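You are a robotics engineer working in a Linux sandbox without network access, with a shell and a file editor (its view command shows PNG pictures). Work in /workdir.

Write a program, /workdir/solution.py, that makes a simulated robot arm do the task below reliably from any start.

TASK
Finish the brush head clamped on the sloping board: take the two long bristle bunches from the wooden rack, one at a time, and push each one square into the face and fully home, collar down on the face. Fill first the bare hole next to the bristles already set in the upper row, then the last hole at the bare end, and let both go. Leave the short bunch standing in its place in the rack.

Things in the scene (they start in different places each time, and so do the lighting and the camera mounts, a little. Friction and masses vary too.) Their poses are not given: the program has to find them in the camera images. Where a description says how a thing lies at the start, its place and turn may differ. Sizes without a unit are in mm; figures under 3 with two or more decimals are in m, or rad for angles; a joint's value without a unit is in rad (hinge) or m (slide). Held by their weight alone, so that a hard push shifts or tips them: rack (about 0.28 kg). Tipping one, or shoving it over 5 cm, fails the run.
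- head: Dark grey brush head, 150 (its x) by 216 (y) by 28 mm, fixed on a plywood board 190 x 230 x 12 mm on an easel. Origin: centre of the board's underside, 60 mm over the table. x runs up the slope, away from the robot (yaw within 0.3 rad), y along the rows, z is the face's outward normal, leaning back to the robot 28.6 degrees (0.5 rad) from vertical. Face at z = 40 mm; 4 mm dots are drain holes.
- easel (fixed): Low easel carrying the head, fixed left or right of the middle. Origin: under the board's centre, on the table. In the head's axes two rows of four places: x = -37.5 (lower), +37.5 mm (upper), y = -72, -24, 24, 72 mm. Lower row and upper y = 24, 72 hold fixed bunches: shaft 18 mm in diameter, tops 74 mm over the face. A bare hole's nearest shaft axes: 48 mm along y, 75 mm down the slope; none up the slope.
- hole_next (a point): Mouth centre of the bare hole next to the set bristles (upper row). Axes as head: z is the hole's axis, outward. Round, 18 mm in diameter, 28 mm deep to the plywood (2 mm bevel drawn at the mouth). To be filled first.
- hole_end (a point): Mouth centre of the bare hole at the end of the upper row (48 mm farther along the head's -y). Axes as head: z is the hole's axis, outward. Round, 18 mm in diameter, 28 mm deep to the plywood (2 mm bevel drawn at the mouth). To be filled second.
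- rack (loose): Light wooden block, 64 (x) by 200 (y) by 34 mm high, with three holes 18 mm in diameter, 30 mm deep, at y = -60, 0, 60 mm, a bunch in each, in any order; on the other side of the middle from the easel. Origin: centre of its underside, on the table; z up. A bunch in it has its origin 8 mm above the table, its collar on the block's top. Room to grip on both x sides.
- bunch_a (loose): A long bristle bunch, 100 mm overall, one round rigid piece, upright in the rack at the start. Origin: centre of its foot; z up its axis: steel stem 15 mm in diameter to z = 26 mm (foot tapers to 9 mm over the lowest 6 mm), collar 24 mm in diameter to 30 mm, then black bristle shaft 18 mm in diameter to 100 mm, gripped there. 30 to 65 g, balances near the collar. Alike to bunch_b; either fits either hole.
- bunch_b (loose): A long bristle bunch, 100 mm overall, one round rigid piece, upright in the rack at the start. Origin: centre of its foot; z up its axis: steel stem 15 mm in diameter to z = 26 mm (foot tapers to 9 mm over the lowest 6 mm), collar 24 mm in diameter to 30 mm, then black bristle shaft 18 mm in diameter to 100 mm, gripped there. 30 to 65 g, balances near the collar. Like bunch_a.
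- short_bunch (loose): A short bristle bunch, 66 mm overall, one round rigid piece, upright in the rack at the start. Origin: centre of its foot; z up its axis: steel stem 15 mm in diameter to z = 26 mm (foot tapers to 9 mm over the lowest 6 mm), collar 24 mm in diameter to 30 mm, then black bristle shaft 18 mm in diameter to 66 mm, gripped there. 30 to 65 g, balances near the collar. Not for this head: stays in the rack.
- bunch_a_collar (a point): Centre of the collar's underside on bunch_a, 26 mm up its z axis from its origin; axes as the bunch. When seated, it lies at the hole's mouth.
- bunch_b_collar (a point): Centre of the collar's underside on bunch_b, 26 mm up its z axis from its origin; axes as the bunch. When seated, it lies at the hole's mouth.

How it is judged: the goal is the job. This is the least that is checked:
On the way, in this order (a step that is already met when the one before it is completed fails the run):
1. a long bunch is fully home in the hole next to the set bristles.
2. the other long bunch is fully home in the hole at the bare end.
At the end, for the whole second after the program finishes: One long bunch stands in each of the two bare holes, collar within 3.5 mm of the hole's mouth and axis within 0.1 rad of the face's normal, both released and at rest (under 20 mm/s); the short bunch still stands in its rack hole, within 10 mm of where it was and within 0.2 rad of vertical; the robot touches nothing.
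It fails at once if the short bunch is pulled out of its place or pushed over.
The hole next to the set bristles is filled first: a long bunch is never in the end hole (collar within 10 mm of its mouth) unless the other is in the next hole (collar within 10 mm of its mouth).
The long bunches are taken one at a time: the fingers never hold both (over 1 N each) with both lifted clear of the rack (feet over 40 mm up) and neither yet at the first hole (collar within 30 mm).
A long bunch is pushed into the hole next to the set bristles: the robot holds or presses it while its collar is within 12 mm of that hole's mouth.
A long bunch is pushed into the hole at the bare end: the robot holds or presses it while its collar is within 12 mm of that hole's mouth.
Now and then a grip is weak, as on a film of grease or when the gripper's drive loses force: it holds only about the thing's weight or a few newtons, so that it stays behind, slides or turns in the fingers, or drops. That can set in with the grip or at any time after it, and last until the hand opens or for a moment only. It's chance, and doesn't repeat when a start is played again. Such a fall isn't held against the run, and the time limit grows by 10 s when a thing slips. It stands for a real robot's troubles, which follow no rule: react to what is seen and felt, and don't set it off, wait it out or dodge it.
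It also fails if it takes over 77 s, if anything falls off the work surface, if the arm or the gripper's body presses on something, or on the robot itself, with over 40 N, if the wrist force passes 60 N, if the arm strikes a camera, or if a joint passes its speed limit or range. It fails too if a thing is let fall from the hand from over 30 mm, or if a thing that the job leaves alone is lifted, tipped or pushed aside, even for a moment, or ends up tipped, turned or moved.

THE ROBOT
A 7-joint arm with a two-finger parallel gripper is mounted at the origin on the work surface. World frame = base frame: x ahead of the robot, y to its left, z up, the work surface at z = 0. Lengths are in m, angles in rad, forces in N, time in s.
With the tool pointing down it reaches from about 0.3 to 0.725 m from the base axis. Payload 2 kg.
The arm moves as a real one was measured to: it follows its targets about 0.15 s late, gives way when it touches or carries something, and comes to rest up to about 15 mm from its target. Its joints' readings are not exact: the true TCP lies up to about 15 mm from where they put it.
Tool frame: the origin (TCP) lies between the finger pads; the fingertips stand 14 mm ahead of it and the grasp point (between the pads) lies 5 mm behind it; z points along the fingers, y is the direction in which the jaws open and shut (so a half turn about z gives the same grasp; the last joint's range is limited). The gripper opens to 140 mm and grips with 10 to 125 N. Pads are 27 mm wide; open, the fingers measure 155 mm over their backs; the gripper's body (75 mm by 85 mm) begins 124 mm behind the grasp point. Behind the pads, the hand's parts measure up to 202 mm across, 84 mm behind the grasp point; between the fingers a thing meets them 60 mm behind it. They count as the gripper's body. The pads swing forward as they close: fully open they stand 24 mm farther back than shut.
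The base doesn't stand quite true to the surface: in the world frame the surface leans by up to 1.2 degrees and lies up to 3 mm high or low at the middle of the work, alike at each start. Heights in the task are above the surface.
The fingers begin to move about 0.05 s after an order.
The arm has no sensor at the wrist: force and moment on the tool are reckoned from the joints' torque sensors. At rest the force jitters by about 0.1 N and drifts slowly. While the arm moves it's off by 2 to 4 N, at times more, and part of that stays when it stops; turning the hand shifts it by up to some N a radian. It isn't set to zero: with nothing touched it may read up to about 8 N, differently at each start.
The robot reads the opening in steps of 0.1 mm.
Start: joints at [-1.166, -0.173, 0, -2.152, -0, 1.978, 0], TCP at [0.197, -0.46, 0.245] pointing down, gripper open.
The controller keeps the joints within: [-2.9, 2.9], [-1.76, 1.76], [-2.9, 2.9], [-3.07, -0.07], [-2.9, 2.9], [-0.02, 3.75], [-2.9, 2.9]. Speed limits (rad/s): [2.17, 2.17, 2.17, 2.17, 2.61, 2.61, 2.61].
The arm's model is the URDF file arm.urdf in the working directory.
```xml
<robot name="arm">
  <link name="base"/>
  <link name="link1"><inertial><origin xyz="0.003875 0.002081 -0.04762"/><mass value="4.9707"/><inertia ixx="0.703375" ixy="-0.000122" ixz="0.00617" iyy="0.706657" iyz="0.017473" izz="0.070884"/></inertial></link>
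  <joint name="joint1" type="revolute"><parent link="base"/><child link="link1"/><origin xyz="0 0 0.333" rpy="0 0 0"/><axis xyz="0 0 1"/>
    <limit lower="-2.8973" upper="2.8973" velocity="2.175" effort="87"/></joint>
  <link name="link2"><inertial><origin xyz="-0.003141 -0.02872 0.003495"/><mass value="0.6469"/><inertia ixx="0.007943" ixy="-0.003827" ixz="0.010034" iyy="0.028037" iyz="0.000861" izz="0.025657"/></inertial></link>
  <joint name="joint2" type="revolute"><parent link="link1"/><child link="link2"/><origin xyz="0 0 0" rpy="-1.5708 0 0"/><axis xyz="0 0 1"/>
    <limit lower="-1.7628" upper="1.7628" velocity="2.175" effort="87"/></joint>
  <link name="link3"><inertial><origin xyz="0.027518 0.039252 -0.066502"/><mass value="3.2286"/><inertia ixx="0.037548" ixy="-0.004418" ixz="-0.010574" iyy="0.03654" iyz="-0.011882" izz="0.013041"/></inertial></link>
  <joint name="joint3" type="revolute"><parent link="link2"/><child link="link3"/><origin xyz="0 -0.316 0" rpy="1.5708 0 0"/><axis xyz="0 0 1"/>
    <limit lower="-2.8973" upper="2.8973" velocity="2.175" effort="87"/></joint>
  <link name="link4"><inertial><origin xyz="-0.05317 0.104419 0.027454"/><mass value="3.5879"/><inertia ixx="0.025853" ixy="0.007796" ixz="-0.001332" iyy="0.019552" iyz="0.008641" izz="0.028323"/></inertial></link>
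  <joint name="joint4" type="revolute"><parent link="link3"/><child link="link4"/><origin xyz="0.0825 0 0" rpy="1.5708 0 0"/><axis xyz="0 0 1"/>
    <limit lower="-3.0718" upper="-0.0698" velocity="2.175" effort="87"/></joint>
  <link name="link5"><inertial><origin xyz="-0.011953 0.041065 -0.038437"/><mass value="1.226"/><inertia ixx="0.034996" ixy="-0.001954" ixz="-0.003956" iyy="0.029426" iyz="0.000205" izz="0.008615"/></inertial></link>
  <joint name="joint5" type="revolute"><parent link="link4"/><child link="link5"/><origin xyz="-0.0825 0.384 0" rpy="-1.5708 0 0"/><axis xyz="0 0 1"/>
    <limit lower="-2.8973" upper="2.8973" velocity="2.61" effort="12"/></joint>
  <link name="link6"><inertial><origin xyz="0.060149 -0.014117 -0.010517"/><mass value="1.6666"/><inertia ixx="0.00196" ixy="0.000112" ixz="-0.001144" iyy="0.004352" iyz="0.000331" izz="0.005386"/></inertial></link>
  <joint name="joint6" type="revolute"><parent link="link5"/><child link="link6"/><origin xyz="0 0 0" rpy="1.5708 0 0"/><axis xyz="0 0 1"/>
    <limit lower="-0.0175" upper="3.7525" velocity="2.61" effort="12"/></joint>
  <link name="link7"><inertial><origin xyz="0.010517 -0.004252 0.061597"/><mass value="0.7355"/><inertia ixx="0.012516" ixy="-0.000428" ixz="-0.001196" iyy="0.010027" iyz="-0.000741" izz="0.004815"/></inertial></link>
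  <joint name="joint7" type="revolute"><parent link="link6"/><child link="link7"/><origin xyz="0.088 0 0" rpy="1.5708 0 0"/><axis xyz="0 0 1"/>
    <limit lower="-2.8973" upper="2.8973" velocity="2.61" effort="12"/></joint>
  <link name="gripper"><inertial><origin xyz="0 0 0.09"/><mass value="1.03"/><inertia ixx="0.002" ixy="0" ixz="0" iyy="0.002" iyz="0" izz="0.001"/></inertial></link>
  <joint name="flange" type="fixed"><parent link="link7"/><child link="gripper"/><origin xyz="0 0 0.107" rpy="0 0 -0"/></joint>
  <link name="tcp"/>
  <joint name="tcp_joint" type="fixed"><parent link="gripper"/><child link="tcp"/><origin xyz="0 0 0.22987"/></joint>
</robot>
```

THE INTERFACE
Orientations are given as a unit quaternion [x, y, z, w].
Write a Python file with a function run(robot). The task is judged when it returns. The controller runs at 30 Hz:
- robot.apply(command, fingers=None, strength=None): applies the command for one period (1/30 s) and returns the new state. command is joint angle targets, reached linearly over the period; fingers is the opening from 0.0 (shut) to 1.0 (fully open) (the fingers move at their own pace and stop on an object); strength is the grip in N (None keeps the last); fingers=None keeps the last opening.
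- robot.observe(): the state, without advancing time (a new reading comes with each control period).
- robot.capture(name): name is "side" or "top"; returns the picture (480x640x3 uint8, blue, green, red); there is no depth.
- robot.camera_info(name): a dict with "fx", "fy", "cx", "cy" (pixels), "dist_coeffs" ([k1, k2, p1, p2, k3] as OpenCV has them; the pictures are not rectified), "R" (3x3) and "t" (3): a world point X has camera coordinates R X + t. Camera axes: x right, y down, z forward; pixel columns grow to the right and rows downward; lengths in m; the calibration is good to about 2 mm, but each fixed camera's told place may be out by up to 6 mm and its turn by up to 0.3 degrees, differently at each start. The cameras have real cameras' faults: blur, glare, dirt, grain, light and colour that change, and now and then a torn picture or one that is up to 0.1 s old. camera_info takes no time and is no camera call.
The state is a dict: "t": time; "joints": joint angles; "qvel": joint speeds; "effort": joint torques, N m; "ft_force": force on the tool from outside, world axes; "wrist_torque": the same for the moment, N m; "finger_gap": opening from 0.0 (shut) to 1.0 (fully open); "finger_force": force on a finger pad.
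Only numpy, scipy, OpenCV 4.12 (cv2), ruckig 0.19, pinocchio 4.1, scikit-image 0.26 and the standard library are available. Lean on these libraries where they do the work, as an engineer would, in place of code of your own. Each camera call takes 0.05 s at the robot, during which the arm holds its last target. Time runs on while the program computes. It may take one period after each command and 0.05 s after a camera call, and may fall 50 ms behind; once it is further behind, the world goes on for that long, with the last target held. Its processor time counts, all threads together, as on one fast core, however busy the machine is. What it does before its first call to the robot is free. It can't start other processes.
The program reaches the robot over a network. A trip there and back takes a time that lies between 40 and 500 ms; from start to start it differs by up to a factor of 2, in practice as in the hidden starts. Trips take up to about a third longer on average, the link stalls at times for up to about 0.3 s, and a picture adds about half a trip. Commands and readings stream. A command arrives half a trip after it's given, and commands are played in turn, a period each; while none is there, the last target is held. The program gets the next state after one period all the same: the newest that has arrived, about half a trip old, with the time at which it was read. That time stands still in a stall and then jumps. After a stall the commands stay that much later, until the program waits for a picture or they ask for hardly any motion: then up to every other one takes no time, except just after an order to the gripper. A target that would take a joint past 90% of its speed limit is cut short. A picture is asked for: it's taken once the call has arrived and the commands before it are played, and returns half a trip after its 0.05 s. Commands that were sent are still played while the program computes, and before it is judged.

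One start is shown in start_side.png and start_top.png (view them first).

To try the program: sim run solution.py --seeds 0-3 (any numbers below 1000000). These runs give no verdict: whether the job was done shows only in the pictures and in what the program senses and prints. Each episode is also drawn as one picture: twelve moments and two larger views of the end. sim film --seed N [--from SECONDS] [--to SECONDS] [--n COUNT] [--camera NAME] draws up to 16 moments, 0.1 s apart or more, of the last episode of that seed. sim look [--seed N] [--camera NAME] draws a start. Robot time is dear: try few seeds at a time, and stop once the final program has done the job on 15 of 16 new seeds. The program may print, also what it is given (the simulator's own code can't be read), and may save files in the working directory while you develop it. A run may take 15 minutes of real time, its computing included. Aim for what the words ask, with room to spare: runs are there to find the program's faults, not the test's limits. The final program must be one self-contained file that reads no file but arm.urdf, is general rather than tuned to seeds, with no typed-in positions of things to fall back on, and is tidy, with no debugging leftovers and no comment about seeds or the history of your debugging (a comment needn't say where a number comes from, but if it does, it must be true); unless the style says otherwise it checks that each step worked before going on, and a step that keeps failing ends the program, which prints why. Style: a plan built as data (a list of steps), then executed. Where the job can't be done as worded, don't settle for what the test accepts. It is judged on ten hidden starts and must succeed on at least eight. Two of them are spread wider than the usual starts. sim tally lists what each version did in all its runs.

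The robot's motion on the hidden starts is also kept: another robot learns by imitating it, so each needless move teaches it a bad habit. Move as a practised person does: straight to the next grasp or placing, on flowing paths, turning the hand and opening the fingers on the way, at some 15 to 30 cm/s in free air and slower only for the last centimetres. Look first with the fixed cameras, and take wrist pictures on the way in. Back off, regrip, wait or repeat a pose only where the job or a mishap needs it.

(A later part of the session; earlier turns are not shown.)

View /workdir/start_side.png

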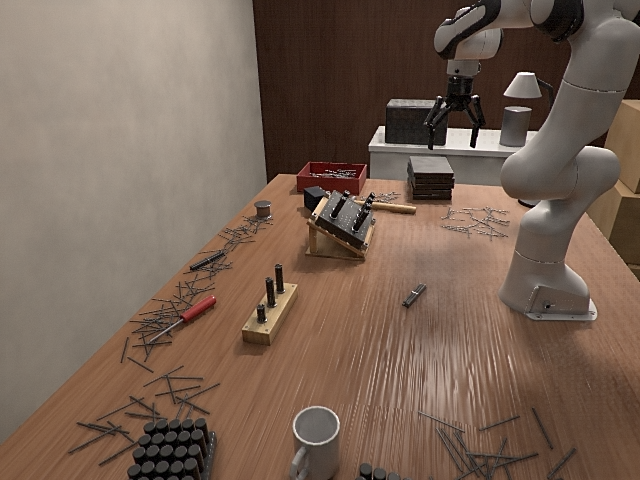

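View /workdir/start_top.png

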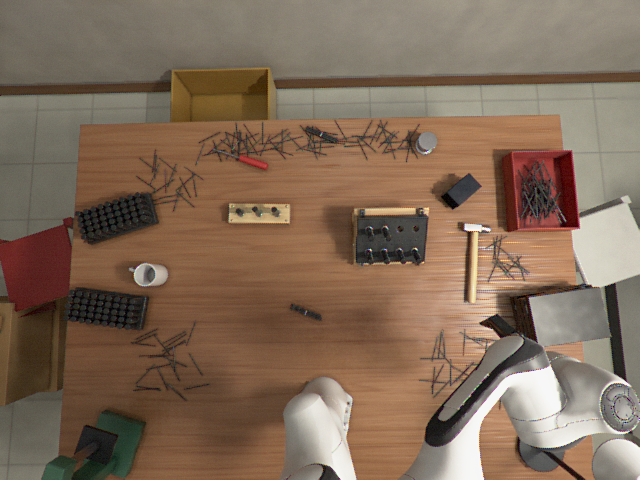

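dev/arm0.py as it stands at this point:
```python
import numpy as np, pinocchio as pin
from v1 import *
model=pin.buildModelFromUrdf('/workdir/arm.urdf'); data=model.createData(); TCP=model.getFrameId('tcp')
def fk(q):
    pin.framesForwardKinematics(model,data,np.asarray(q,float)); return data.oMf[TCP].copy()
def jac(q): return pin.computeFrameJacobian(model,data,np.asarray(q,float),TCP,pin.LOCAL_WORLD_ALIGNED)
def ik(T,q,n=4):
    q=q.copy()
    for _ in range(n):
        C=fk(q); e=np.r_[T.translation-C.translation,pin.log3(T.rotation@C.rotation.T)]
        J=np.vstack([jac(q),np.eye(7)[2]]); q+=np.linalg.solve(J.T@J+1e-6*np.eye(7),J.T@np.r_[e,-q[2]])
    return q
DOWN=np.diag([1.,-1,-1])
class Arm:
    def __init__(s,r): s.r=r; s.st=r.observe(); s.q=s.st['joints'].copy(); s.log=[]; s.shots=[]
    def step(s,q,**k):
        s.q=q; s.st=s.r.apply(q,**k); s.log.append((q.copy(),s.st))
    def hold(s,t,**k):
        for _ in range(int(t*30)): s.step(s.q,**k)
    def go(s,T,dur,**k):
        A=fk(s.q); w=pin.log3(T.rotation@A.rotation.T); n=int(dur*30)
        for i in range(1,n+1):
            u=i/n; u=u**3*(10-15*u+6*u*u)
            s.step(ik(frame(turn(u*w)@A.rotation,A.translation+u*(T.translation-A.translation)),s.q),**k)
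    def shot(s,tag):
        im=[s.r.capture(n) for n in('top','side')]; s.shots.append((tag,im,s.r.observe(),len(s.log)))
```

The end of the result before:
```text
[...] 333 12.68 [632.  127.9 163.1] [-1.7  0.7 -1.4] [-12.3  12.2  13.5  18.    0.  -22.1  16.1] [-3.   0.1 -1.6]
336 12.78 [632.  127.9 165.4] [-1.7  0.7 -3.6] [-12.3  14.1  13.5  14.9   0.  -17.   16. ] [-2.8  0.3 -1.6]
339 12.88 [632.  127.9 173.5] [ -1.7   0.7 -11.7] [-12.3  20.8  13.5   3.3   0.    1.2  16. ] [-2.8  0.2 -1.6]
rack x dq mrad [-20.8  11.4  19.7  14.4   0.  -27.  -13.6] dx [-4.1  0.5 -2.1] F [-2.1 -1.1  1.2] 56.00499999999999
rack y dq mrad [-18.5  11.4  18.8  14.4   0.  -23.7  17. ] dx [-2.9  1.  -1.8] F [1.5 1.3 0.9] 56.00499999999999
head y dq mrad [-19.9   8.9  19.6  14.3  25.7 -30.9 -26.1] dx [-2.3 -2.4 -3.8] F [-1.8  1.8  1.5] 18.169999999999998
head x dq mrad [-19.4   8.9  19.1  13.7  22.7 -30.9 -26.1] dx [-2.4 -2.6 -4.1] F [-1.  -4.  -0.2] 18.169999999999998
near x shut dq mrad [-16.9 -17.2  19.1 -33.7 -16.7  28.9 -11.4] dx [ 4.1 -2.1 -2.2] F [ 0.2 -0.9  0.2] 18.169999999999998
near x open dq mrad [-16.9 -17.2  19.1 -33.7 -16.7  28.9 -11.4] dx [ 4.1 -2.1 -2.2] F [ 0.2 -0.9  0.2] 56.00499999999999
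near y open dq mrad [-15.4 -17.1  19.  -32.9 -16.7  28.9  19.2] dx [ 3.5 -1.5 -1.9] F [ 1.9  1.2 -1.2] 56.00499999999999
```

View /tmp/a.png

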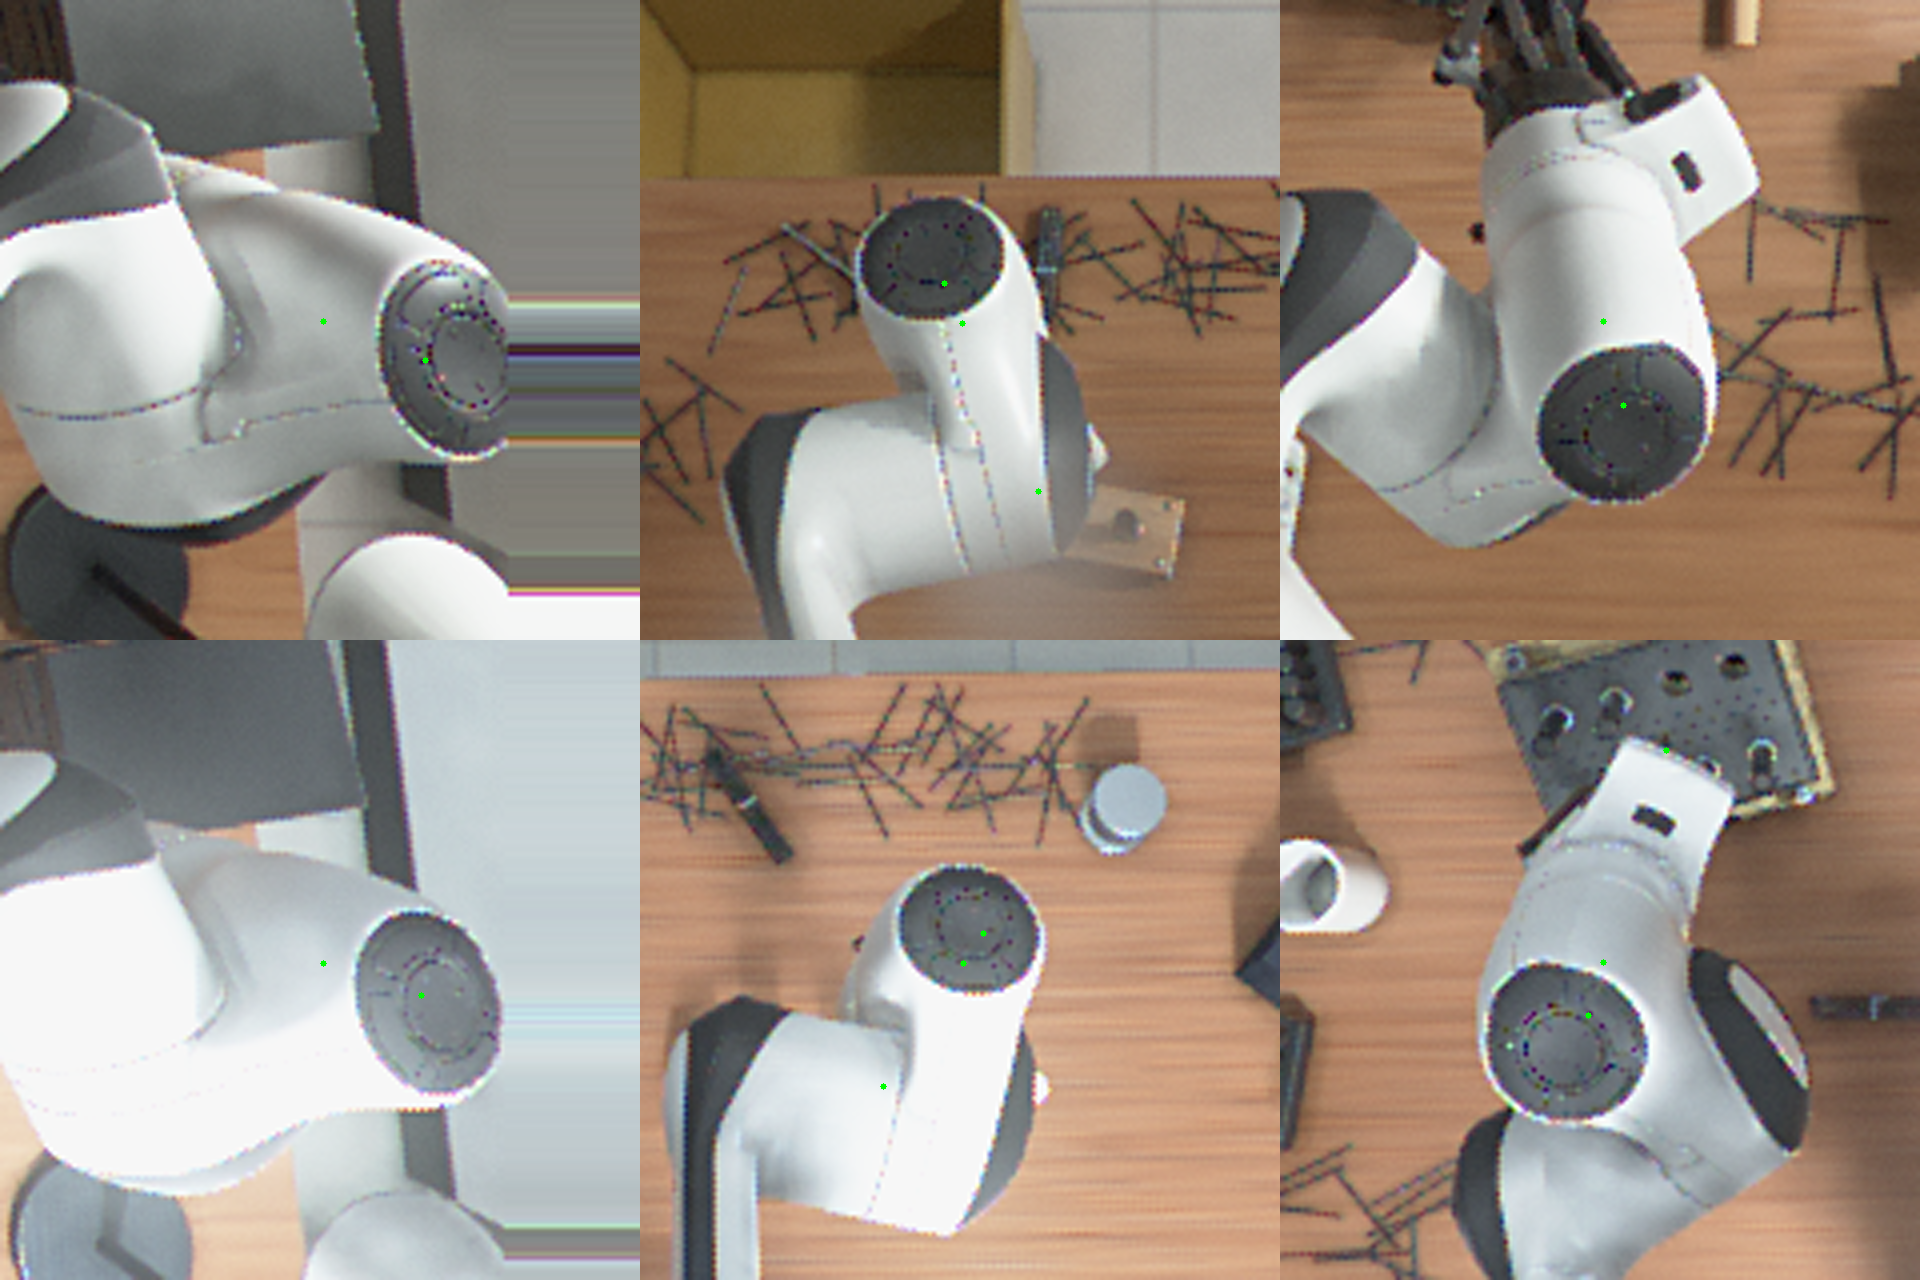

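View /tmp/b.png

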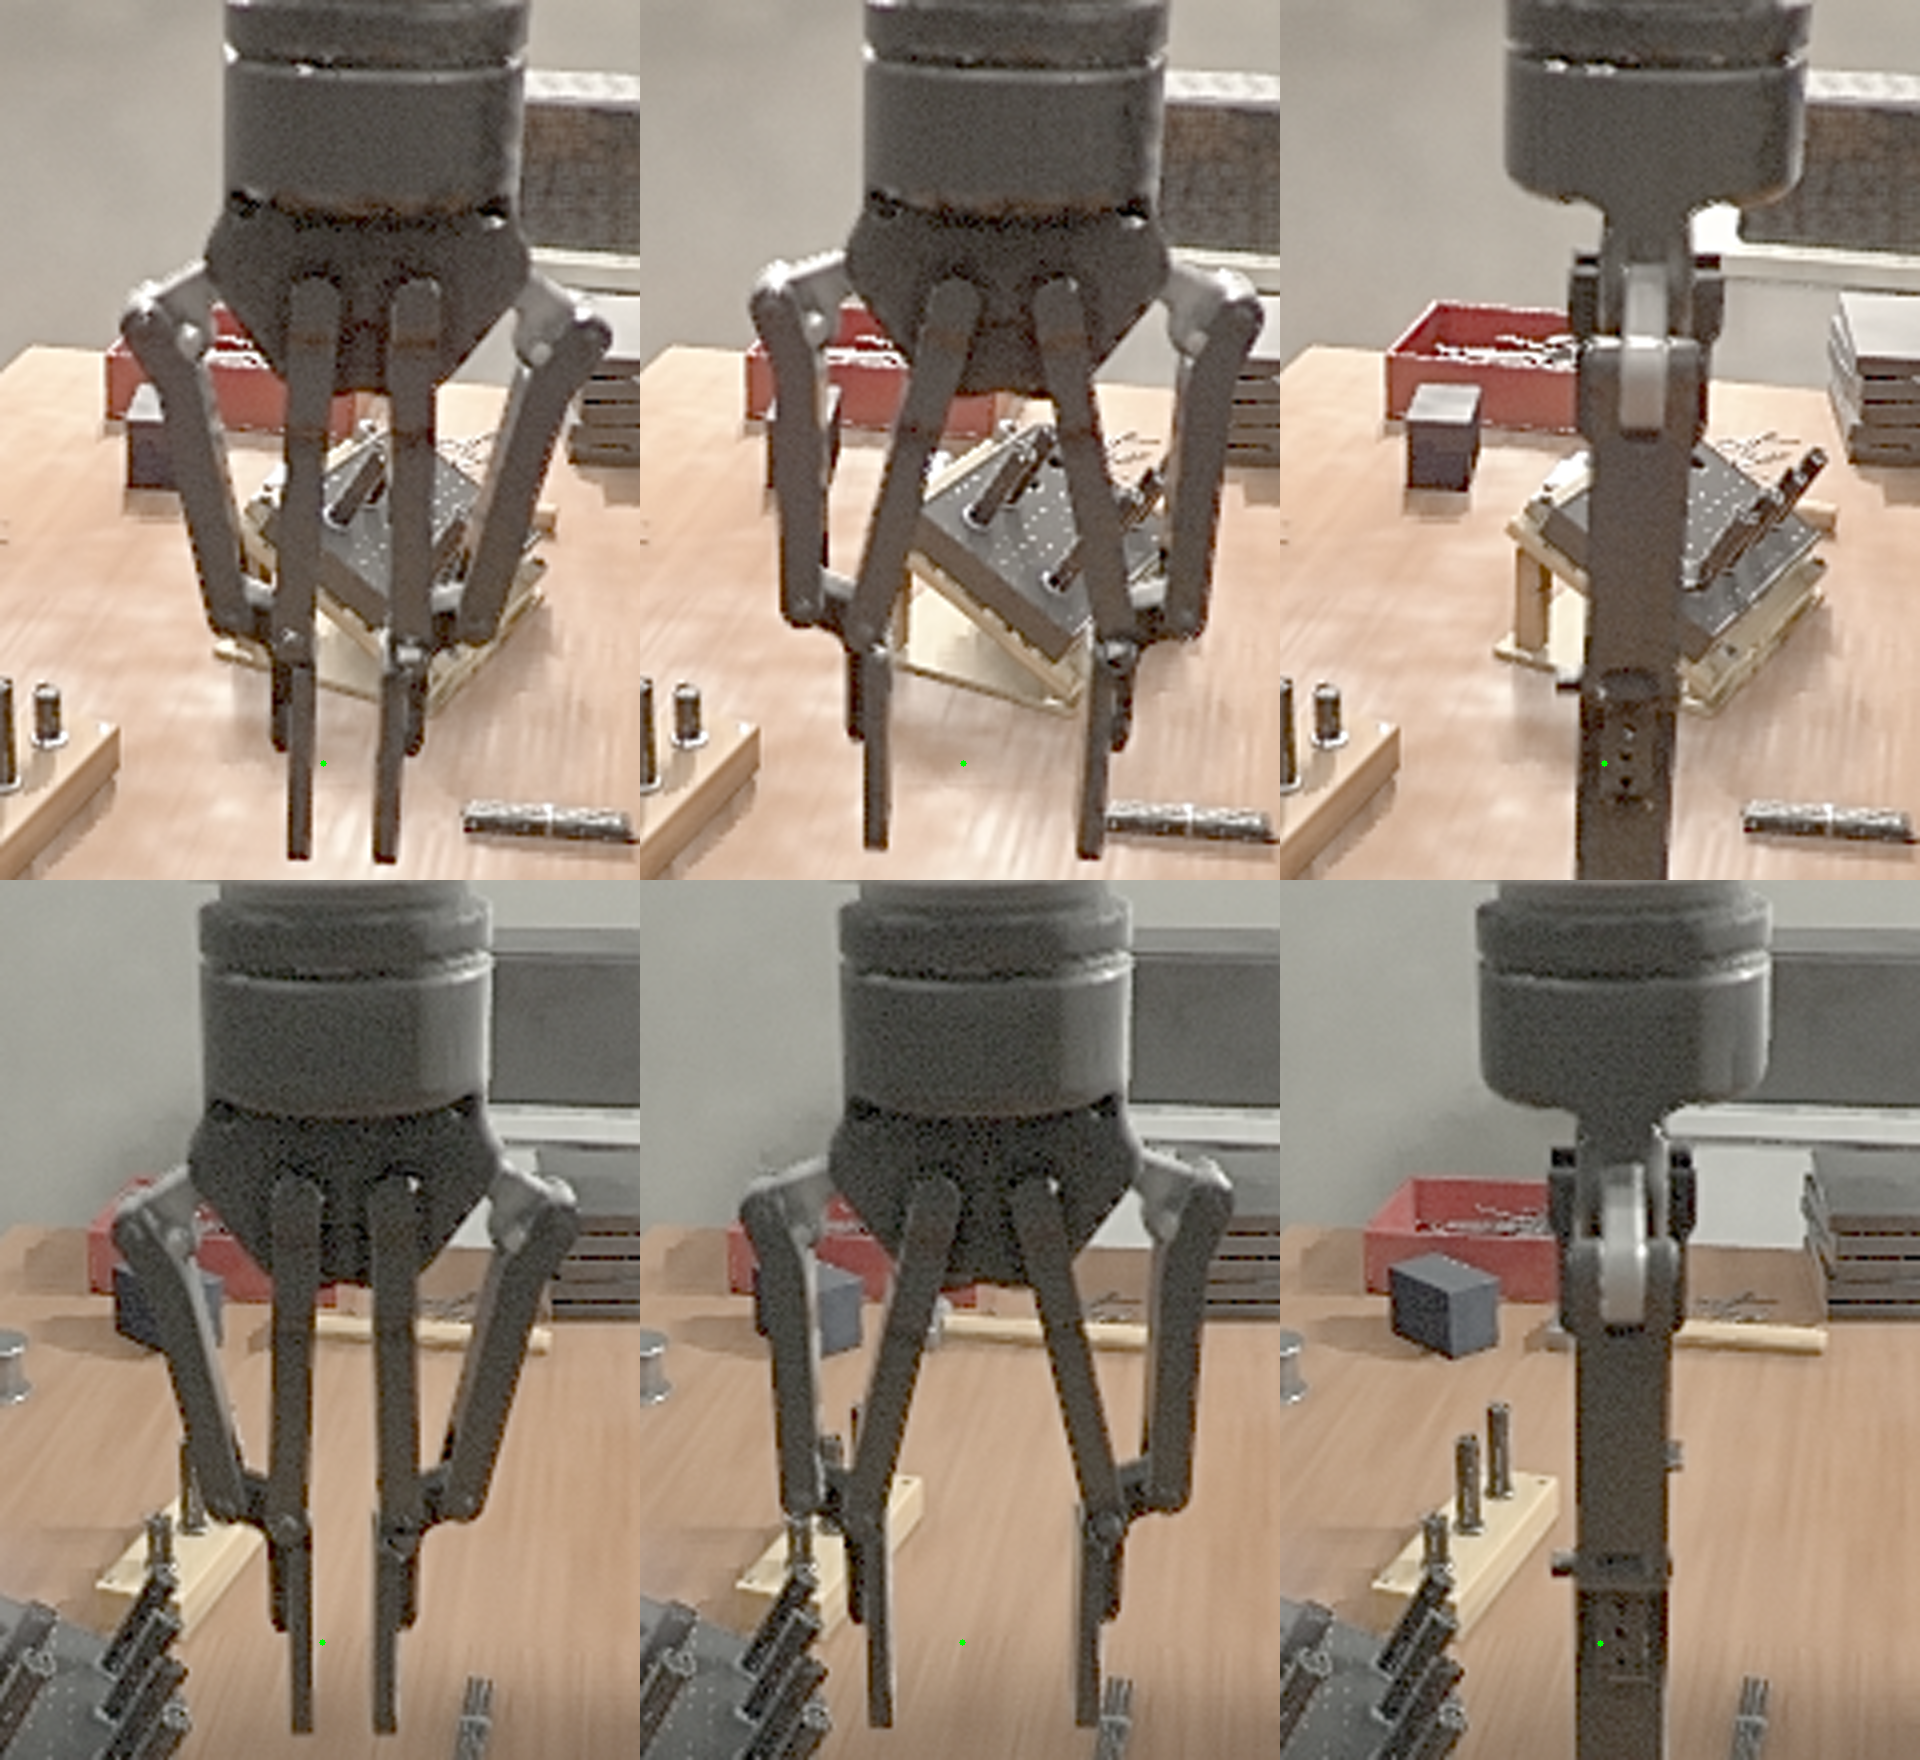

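```bash
cd /workdir/dev; cat > id1.py <<'E'
from arm0 import *; import pickle
from scipy.optimize import least_squares
from scipy.signal import savgol_filter
np.set_printoptions(precision=2,suppress=True,linewidth=200)
for f in('440','572'):
    d=pickle.load(open(f'../data/p1_{f}.pkl','rb')); L=d['log']
    t=np.array([s['t'] for _,s in L]); Qd=np.array([q for q,_ in L]); Q=np.array([s['joints'] for _,s in L]); V=np.array([s['qvel'] for _,s in L]); E=np.array([s['effort'] for _,s in L])
    print(np.round(np.diff(t)[:60]*30,1))
    G=np.array([pin.computeGeneralizedGravity(model,data,q).copy() for q in Q])
    print((E-G)[[0,1,40,60,100,130,140,240,300]])
    print('q noise',Q[128:140].std(0)*1e3,'v noise',V[128:140].std(0))
    # command clock
    cuts=[0]+[s[3] for s in d['shots'] if 0<s[3]<len(L)]+[len(L)]
    tc=np.zeros(len(L))
    for a,b in zip(cuts[:-1],cuts[1:]):
        i=np.arange(a,b)
        if b>a: tc[a:b]=i/30+np.median(t[a:b]-i/30)
    A=np.gradient(savgol_filter(V,7,2,axis=0),axis=0)*30
    Ms=np.array([pin.rnea(model,data,q,v,a).copy() for q,v,a in zip(Q,V,A)])-G
    Js=np.array([jac(q) for q in Q]); Rs=np.array([fk(q).rotation[:,2] for q in Q])
    mv=abs(V)>.03
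    def res(p):
        kq,dq,fr,kx,kr,dx,dr,dl,off,arm=p[:7],p[7:14],p[14:21],*p[21:28]
        e=np.array([np.interp(t-dl,tc,Qd[:,j]) for j in range(7)]).T-Q
        J=Js.copy(); J[:,:3]+=np.cross(J[:,3:],-off*Rs[:,:,None],axis=1)
        Kx=np.r_[[kx]*3,[kr]*3];Dx=np.r_[[dx]*3,[dr]*3]
        w=np.einsum('nij,nj->ni',J,e)*Kx-np.einsum('nij,nj->ni',J,V)*Dx
        tau=kq*e-dq*V+np.einsum('nij,ni->nj',J,w)-fr*np.sign(V)-Ms-arm*A
        return np.r_[tau[mv],(kq[0]-40)*10]
    p0=np.r_[40,30,50,25,35,25,10,4,6,5,5,3,2,1,[.5]*7,400,15,37,2,.08,0,.1]
    r=least_squares(res,p0,loss='soft_l1',f_scale=.1,x_scale=abs(p0)+.01); p=r.x
    print('kq',p[:7],'dq',p[7:14],'fr',p[14:21],'kx kr dx dr delay off arm',p[21:], 'rms',np.median(abs(r.fun)))
E
python3 id1.py
```

```text
[1.  1.  1.  1.  1.  1.  1.  0.7 1.2 1.  1.  1.  1.  1.  1.  1.  1.  1.  1.  1.  1.  1.  1.  1.  1.  1.  1.  1.  1.  1.  1.  1.  1.  1.  1.  1.  1.  1.  1.  1.  1.  1.  1.  1.  1.  1.  1.  1.  1.
 1.  1.  1.  1.  1.  1.  1.  1.  1.  1.  1. ]
[[-1.13 -1.34 -1.22  0.75 -0.28  0.15  0.06]
 [-1.13 -1.34 -1.21  0.74 -0.28  0.15  0.06]
 [ 1.36 -3.43  0.6   1.21  0.81 -0.31  0.46]
 [ 0.35 -2.41 -1.24  1.31  0.28 -0.66  0.39]
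 [ 1.73  0.51 -0.1  -1.29  0.14  0.6   0.42]
 [ 1.91 -3.46  0.13  0.6   0.16  0.7   0.39]
 [ 1.98 -3.5   0.21  0.62  0.19  0.7   0.39]
 [ 1.04 -3.14 -0.45  3.42 -0.02  2.21 -0.07]
 [ 0.58 -4.24 -0.62  2.65  0.    1.83 -0.16]]
q noise [0.   0.   0.   0.   0.   0.01 0.  ] v noise [0. 0. 0. 0. 0. 0. 0.]
kq [40.   20.78 20.96  4.11  4.81  5.98  1.85] dq [ 6.9   4.21 -3.51  1.83  0.78  0.98  0.29] fr [0.98 0.74 0.28 0.11 0.13 0.05 0.06] kx kr dx dr delay off arm [151.25   1.06  15.     0.26   0.06   0.24   0.03] rms 0.08455283366448096
[1.  0.8 1.  1.2 0.7 1.3 1.  1.  0.7 0.  2.3 1.  1.  1.  0.8 1.  1.3 0.7 1.2 1.  1.  1.  0.7 1.3 1.  1.  0.7 1.2 1.  0.5 1.5 1.  1.  0.7 1.  1.  1.  1.3 1.  0.7 1.  1.3 0.7 1.  1.3 1.  1.  1.  0.7
 1.  1.  1.2 1.  1.  0.7 1.  1.  1.2 0.8 1.3]
[[ 0.43 -1.    0.34 -0.17  0.08 -0.19 -0.01]
 [ 0.44 -0.99  0.36 -0.18  0.07 -0.19 -0.02]
 [ 2.88 -3.78  2.36  0.58  0.68 -0.6   0.26]
 [ 2.04  0.5   1.27  0.93  0.69 -0.5   0.31]
 [ 2.85  1.31  1.05 -1.38  0.36  1.14  0.41]
 [ 1.91 -1.31  0.1   0.1   0.23  1.14  0.26]
 [ 1.98 -1.27  0.18  0.11  0.25  1.13  0.27]
 [ 0.57 -1.35 -1.02  0.29 -0.08  0.73 -0.14]
 [-0.08 -3.2  -1.38  0.21 -0.18  0.41 -0.24]]
q noise [0.   0.   0.   0.   0.   0.01 0.  ] v noise [0. 0. 0. 0. 0. 0. 0.]
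kq [40.   20.73 74.91  1.16  1.55 -0.28 -0.48] dq [ 11.12   5.69 -16.42   1.07   0.48  -0.15  -0.07] fr [ 0.78  0.36 -0.06  0.05  0.06 -0.09 -0.02] kx kr dx dr delay off arm [66.23 -0.02  8.03 -0.05  0.    0.24 -0.02] rms 0.05283932015569491
```

```bash
cd /workdir/dev; cat > id2.py <<'E'
from arm0 import *; import pickle
from scipy.optimize import least_squares
from scipy.signal import savgol_filter
np.set_printoptions(precision=2,suppress=True,linewidth=200)
for f in('440','572'):
    d=pickle.load(open(f'../data/p1_{f}.pkl','rb')); L=d['log']
    t=np.array([s['t'] for _,s in L]); Qd=np.array([q for q,_ in L]); Q=np.array([s['joints'] for _,s in L]); V=np.array([s['qvel'] for _,s in L])
    G=np.array([pin.computeGeneralizedGravity(model,data,q).copy() for q in Q])
    cuts=[0]+[s[3] for s in d['shots'] if 0<s[3]<len(L)]+[len(L)]
    tc=np.zeros(len(L))
    for a,b in zip(cuts[:-1],cuts[1:]):
        i=np.arange(a,b)
        if b>a: tc[a:b]=i/30+np.median(t[a:b]-i/30)
    A=np.gradient(savgol_filter(V,7,2,axis=0),axis=0)*30
    Ms=np.array([pin.rnea(model,data,q,v,a).copy() for q,v,a in zip(Q,V,A)])-G
    Js=np.array([jac(q) for q in Q]); Rs=np.array([fk(q).rotation[:,2] for q in Q])
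    mv=abs(V)>.03
    def res(p,fix):
        kq,dq,fr,kx,kr,dx,dr,dl,off,arm=p[:7],p[7:14],p[14:21],*p[21:28]
        e=np.array([np.interp(t-dl,tc,Qd[:,j]) for j in range(7)]).T-Q
        J=Js.copy(); J[:,:3]+=np.cross(J[:,3:],-off*Rs[:,:,None],axis=1)
        Kx=np.r_[[kx]*3,[kr]*3];Dx=np.r_[[dx]*3,[dr]*3]
        w=np.einsum('nij,nj->ni',J,e)*Kx-np.einsum('nij,nj->ni',J,V)*Dx
        tau=kq*e-dq*V+np.einsum('nij,ni->nj',J,w)-fr*np.sign(V)-Ms-arm*A-p[28:35]
        return np.r_[tau[mv],(kq-p0[:7])*10]
    p0=np.r_[40,30,50,25,35,25,10,4,6,5,5,3,2,1,[.5]*7,400,15,37,2,.08,0.23,.1,[0]*7]
    r=least_squares(res,p0,args=(0,),loss='soft_l1',f_scale=.1,x_scale=abs(p0)+.01); p=r.x
    print('kq',p[:7],'dq',p[7:14],'fr',p[14:21],'\nkx kr dx dr delay off arm',p[21:28],'bias',p[28:], 'rms',np.median(abs(r.fun)))
    for kx,kr in((400,15),(750,15)):
      print(kx)
      for i in [140,204,246,267,288,309,330]+[s[3]-1 for s in d['shots'][3:]]:
        J=Js[i].copy(); J[:3]+=np.cross(J[3:],-.23*Rs[i][:,None],axis=0)
        print(i,(np.diag(p0[:7])+J.T@np.diag([kx]*3+[kr]*3)@J)@(Qd[i]-Q[i]))
E
python3 id2.py
```

```text
kq [40. 30. 50. 25. 35. 25. 10.] dq [5.28 6.07 9.8  5.86 3.69 2.32 1.17] fr [1.3  1.19 0.39 0.67 0.86 0.85 0.36] 
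kx kr dx dr delay off arm [632.54  13.21  31.17   1.79   0.12   0.22   0.05] bias [-0.27 -1.32 -0.49  0.56  0.03  0.22 -0.03] rms 0.05950802385504539
400
140 [ 0.89 -1.34 -0.88  0.24  0.02  1.08  0.32]
204 [ 1.1  -1.23 -0.57  0.12 -0.19  0.93 -0.45]
246 [ 0.86 -0.72 -0.72  0.71 -0.16  0.81 -0.3 ]
267 [ 0.91 -0.93 -0.66  0.65 -0.15  0.55 -0.31]
288 [ 1.   -1.28 -0.59  0.07 -0.15  0.53 -0.29]
309 [ 0.73 -1.36 -0.47 -0.04 -0.17  0.53 -0.39]
330 [ 0.73 -1.01 -0.47 -0.14 -0.17  0.75 -0.39]
452 [-0.67 -1.92  0.63  0.03  1.    1.13 -0.38]
515 [-0.85 -1.9   0.37  0.08  0.99  1.15  0.39]
620 [ 1.13  0.42 -0.77  1.1   0.85 -0.74  0.06]
644 [ 1.13  0.35 -0.77  1.12  0.85 -0.73  0.06]
707 [ 1.25  0.43 -0.54  1.04  0.81 -0.75 -0.43]
750
140 [ 1.15 -1.88 -0.63  0.52  0.04  1.1   0.32]
204 [ 1.21 -1.73 -0.46  0.33 -0.18  0.93 -0.45]
246 [ 0.88 -1.09 -0.7   1.12 -0.15  0.93 -0.3 ]
267 [ 0.97 -1.48 -0.61  1.1  -0.15  0.65 -0.31]
288 [ 1.13 -1.9  -0.47  0.31 -0.13  0.52 -0.29]
309 [ 0.73 -2.   -0.46  0.16 -0.17  0.49 -0.39]
330 [ 0.73 -1.36 -0.47 -0.08 -0.17  0.71 -0.39]
452 [-0.78 -2.37  0.53  0.05  1.    1.11 -0.38]
515 [-0.87 -2.4   0.36  0.19  0.99  1.14  0.39]
620 [ 1.51  0.15 -0.45  1.49  0.91 -0.58  0.06]
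644 [ 1.5   0.03 -0.45  1.53  0.91 -0.56  0.06]
707 [ 1.52  0.18 -0.32  1.4   0.85 -0.59 -0.43]
kq [40. 30. 50. 25. 35. 25. 10.] dq [ 10.07   7.01 -54.2    6.67   5.94   3.86   2.3 ] fr [0.77 1.03 3.79 0.6  0.84 0.86 0.28] 
kx kr dx dr delay off arm [370.36   9.66  28.62   1.28   0.09   0.22   0.19] bias [ 0.14 -0.86 -0.06  0.44 -0.03  0.19 -0.04] rms 0.10900863954655754
400
140 [ 0.82 -1.2  -1.    0.25  0.09  1.05  0.32]
204 [ 1.01 -1.1  -0.67  0.11 -0.17  0.89 -0.46]
246 [ 0.78 -0.75 -0.88  0.41 -0.1   0.79 -0.25]
267 [ 0.83 -1.18 -0.81  0.6  -0.1   0.58 -0.25]
288 [ 0.77 -1.51 -0.78  0.05 -0.11  0.51 -0.28]
309 [ 0.55 -1.43 -0.55  0.17 -0.15  0.53 -0.4 ]
330 [ 0.55 -0.89 -0.55 -0.18 -0.15  0.69 -0.4 ]
452 [ 0.98 -0.97 -0.79  0.05 -0.89  1.18  0.33]
515 [ 0.9  -1.03 -0.84  0.14 -0.73  1.2   0.4 ]
620 [ 0.98  0.36 -0.67  1.12  0.84 -0.73  0.33]
644 [ 0.98  0.35 -0.67  1.12  0.84 -0.73  0.33]
707 [ 1.14  0.43 -0.44  1.04  0.77 -0.75 -0.44]
750
140 [ 0.96 -1.64 -0.86  0.46  0.1   1.06  0.32]
204 [ 1.   -1.5  -0.68  0.25 -0.17  0.88 -0.46]
246 [ 0.71 -1.05 -0.95  0.67 -0.11  0.84 -0.25]
267 [ 0.8  -1.8  -0.84  1.05 -0.1   0.65 -0.25]
288 [ 0.71 -2.21 -0.84  0.25 -0.12  0.48 -0.28]
309 [ 0.42 -2.12 -0.68  0.43 -0.16  0.52 -0.4 ]
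330 [ 0.42 -1.15 -0.68 -0.21 -0.16  0.63 -0.4 ]
452 [ 1.17 -1.23 -0.59  0.05 -0.9   1.18  0.33]
515 [ 1.09 -1.33 -0.65  0.2  -0.74  1.22  0.4 ]
620 [ 1.43  0.06 -0.29  1.52  0.91 -0.57  0.33]
644 [ 1.43  0.04 -0.29  1.53  0.91 -0.56  0.33]
707 [ 1.38  0.18 -0.23  1.4   0.81 -0.6  -0.44]
```

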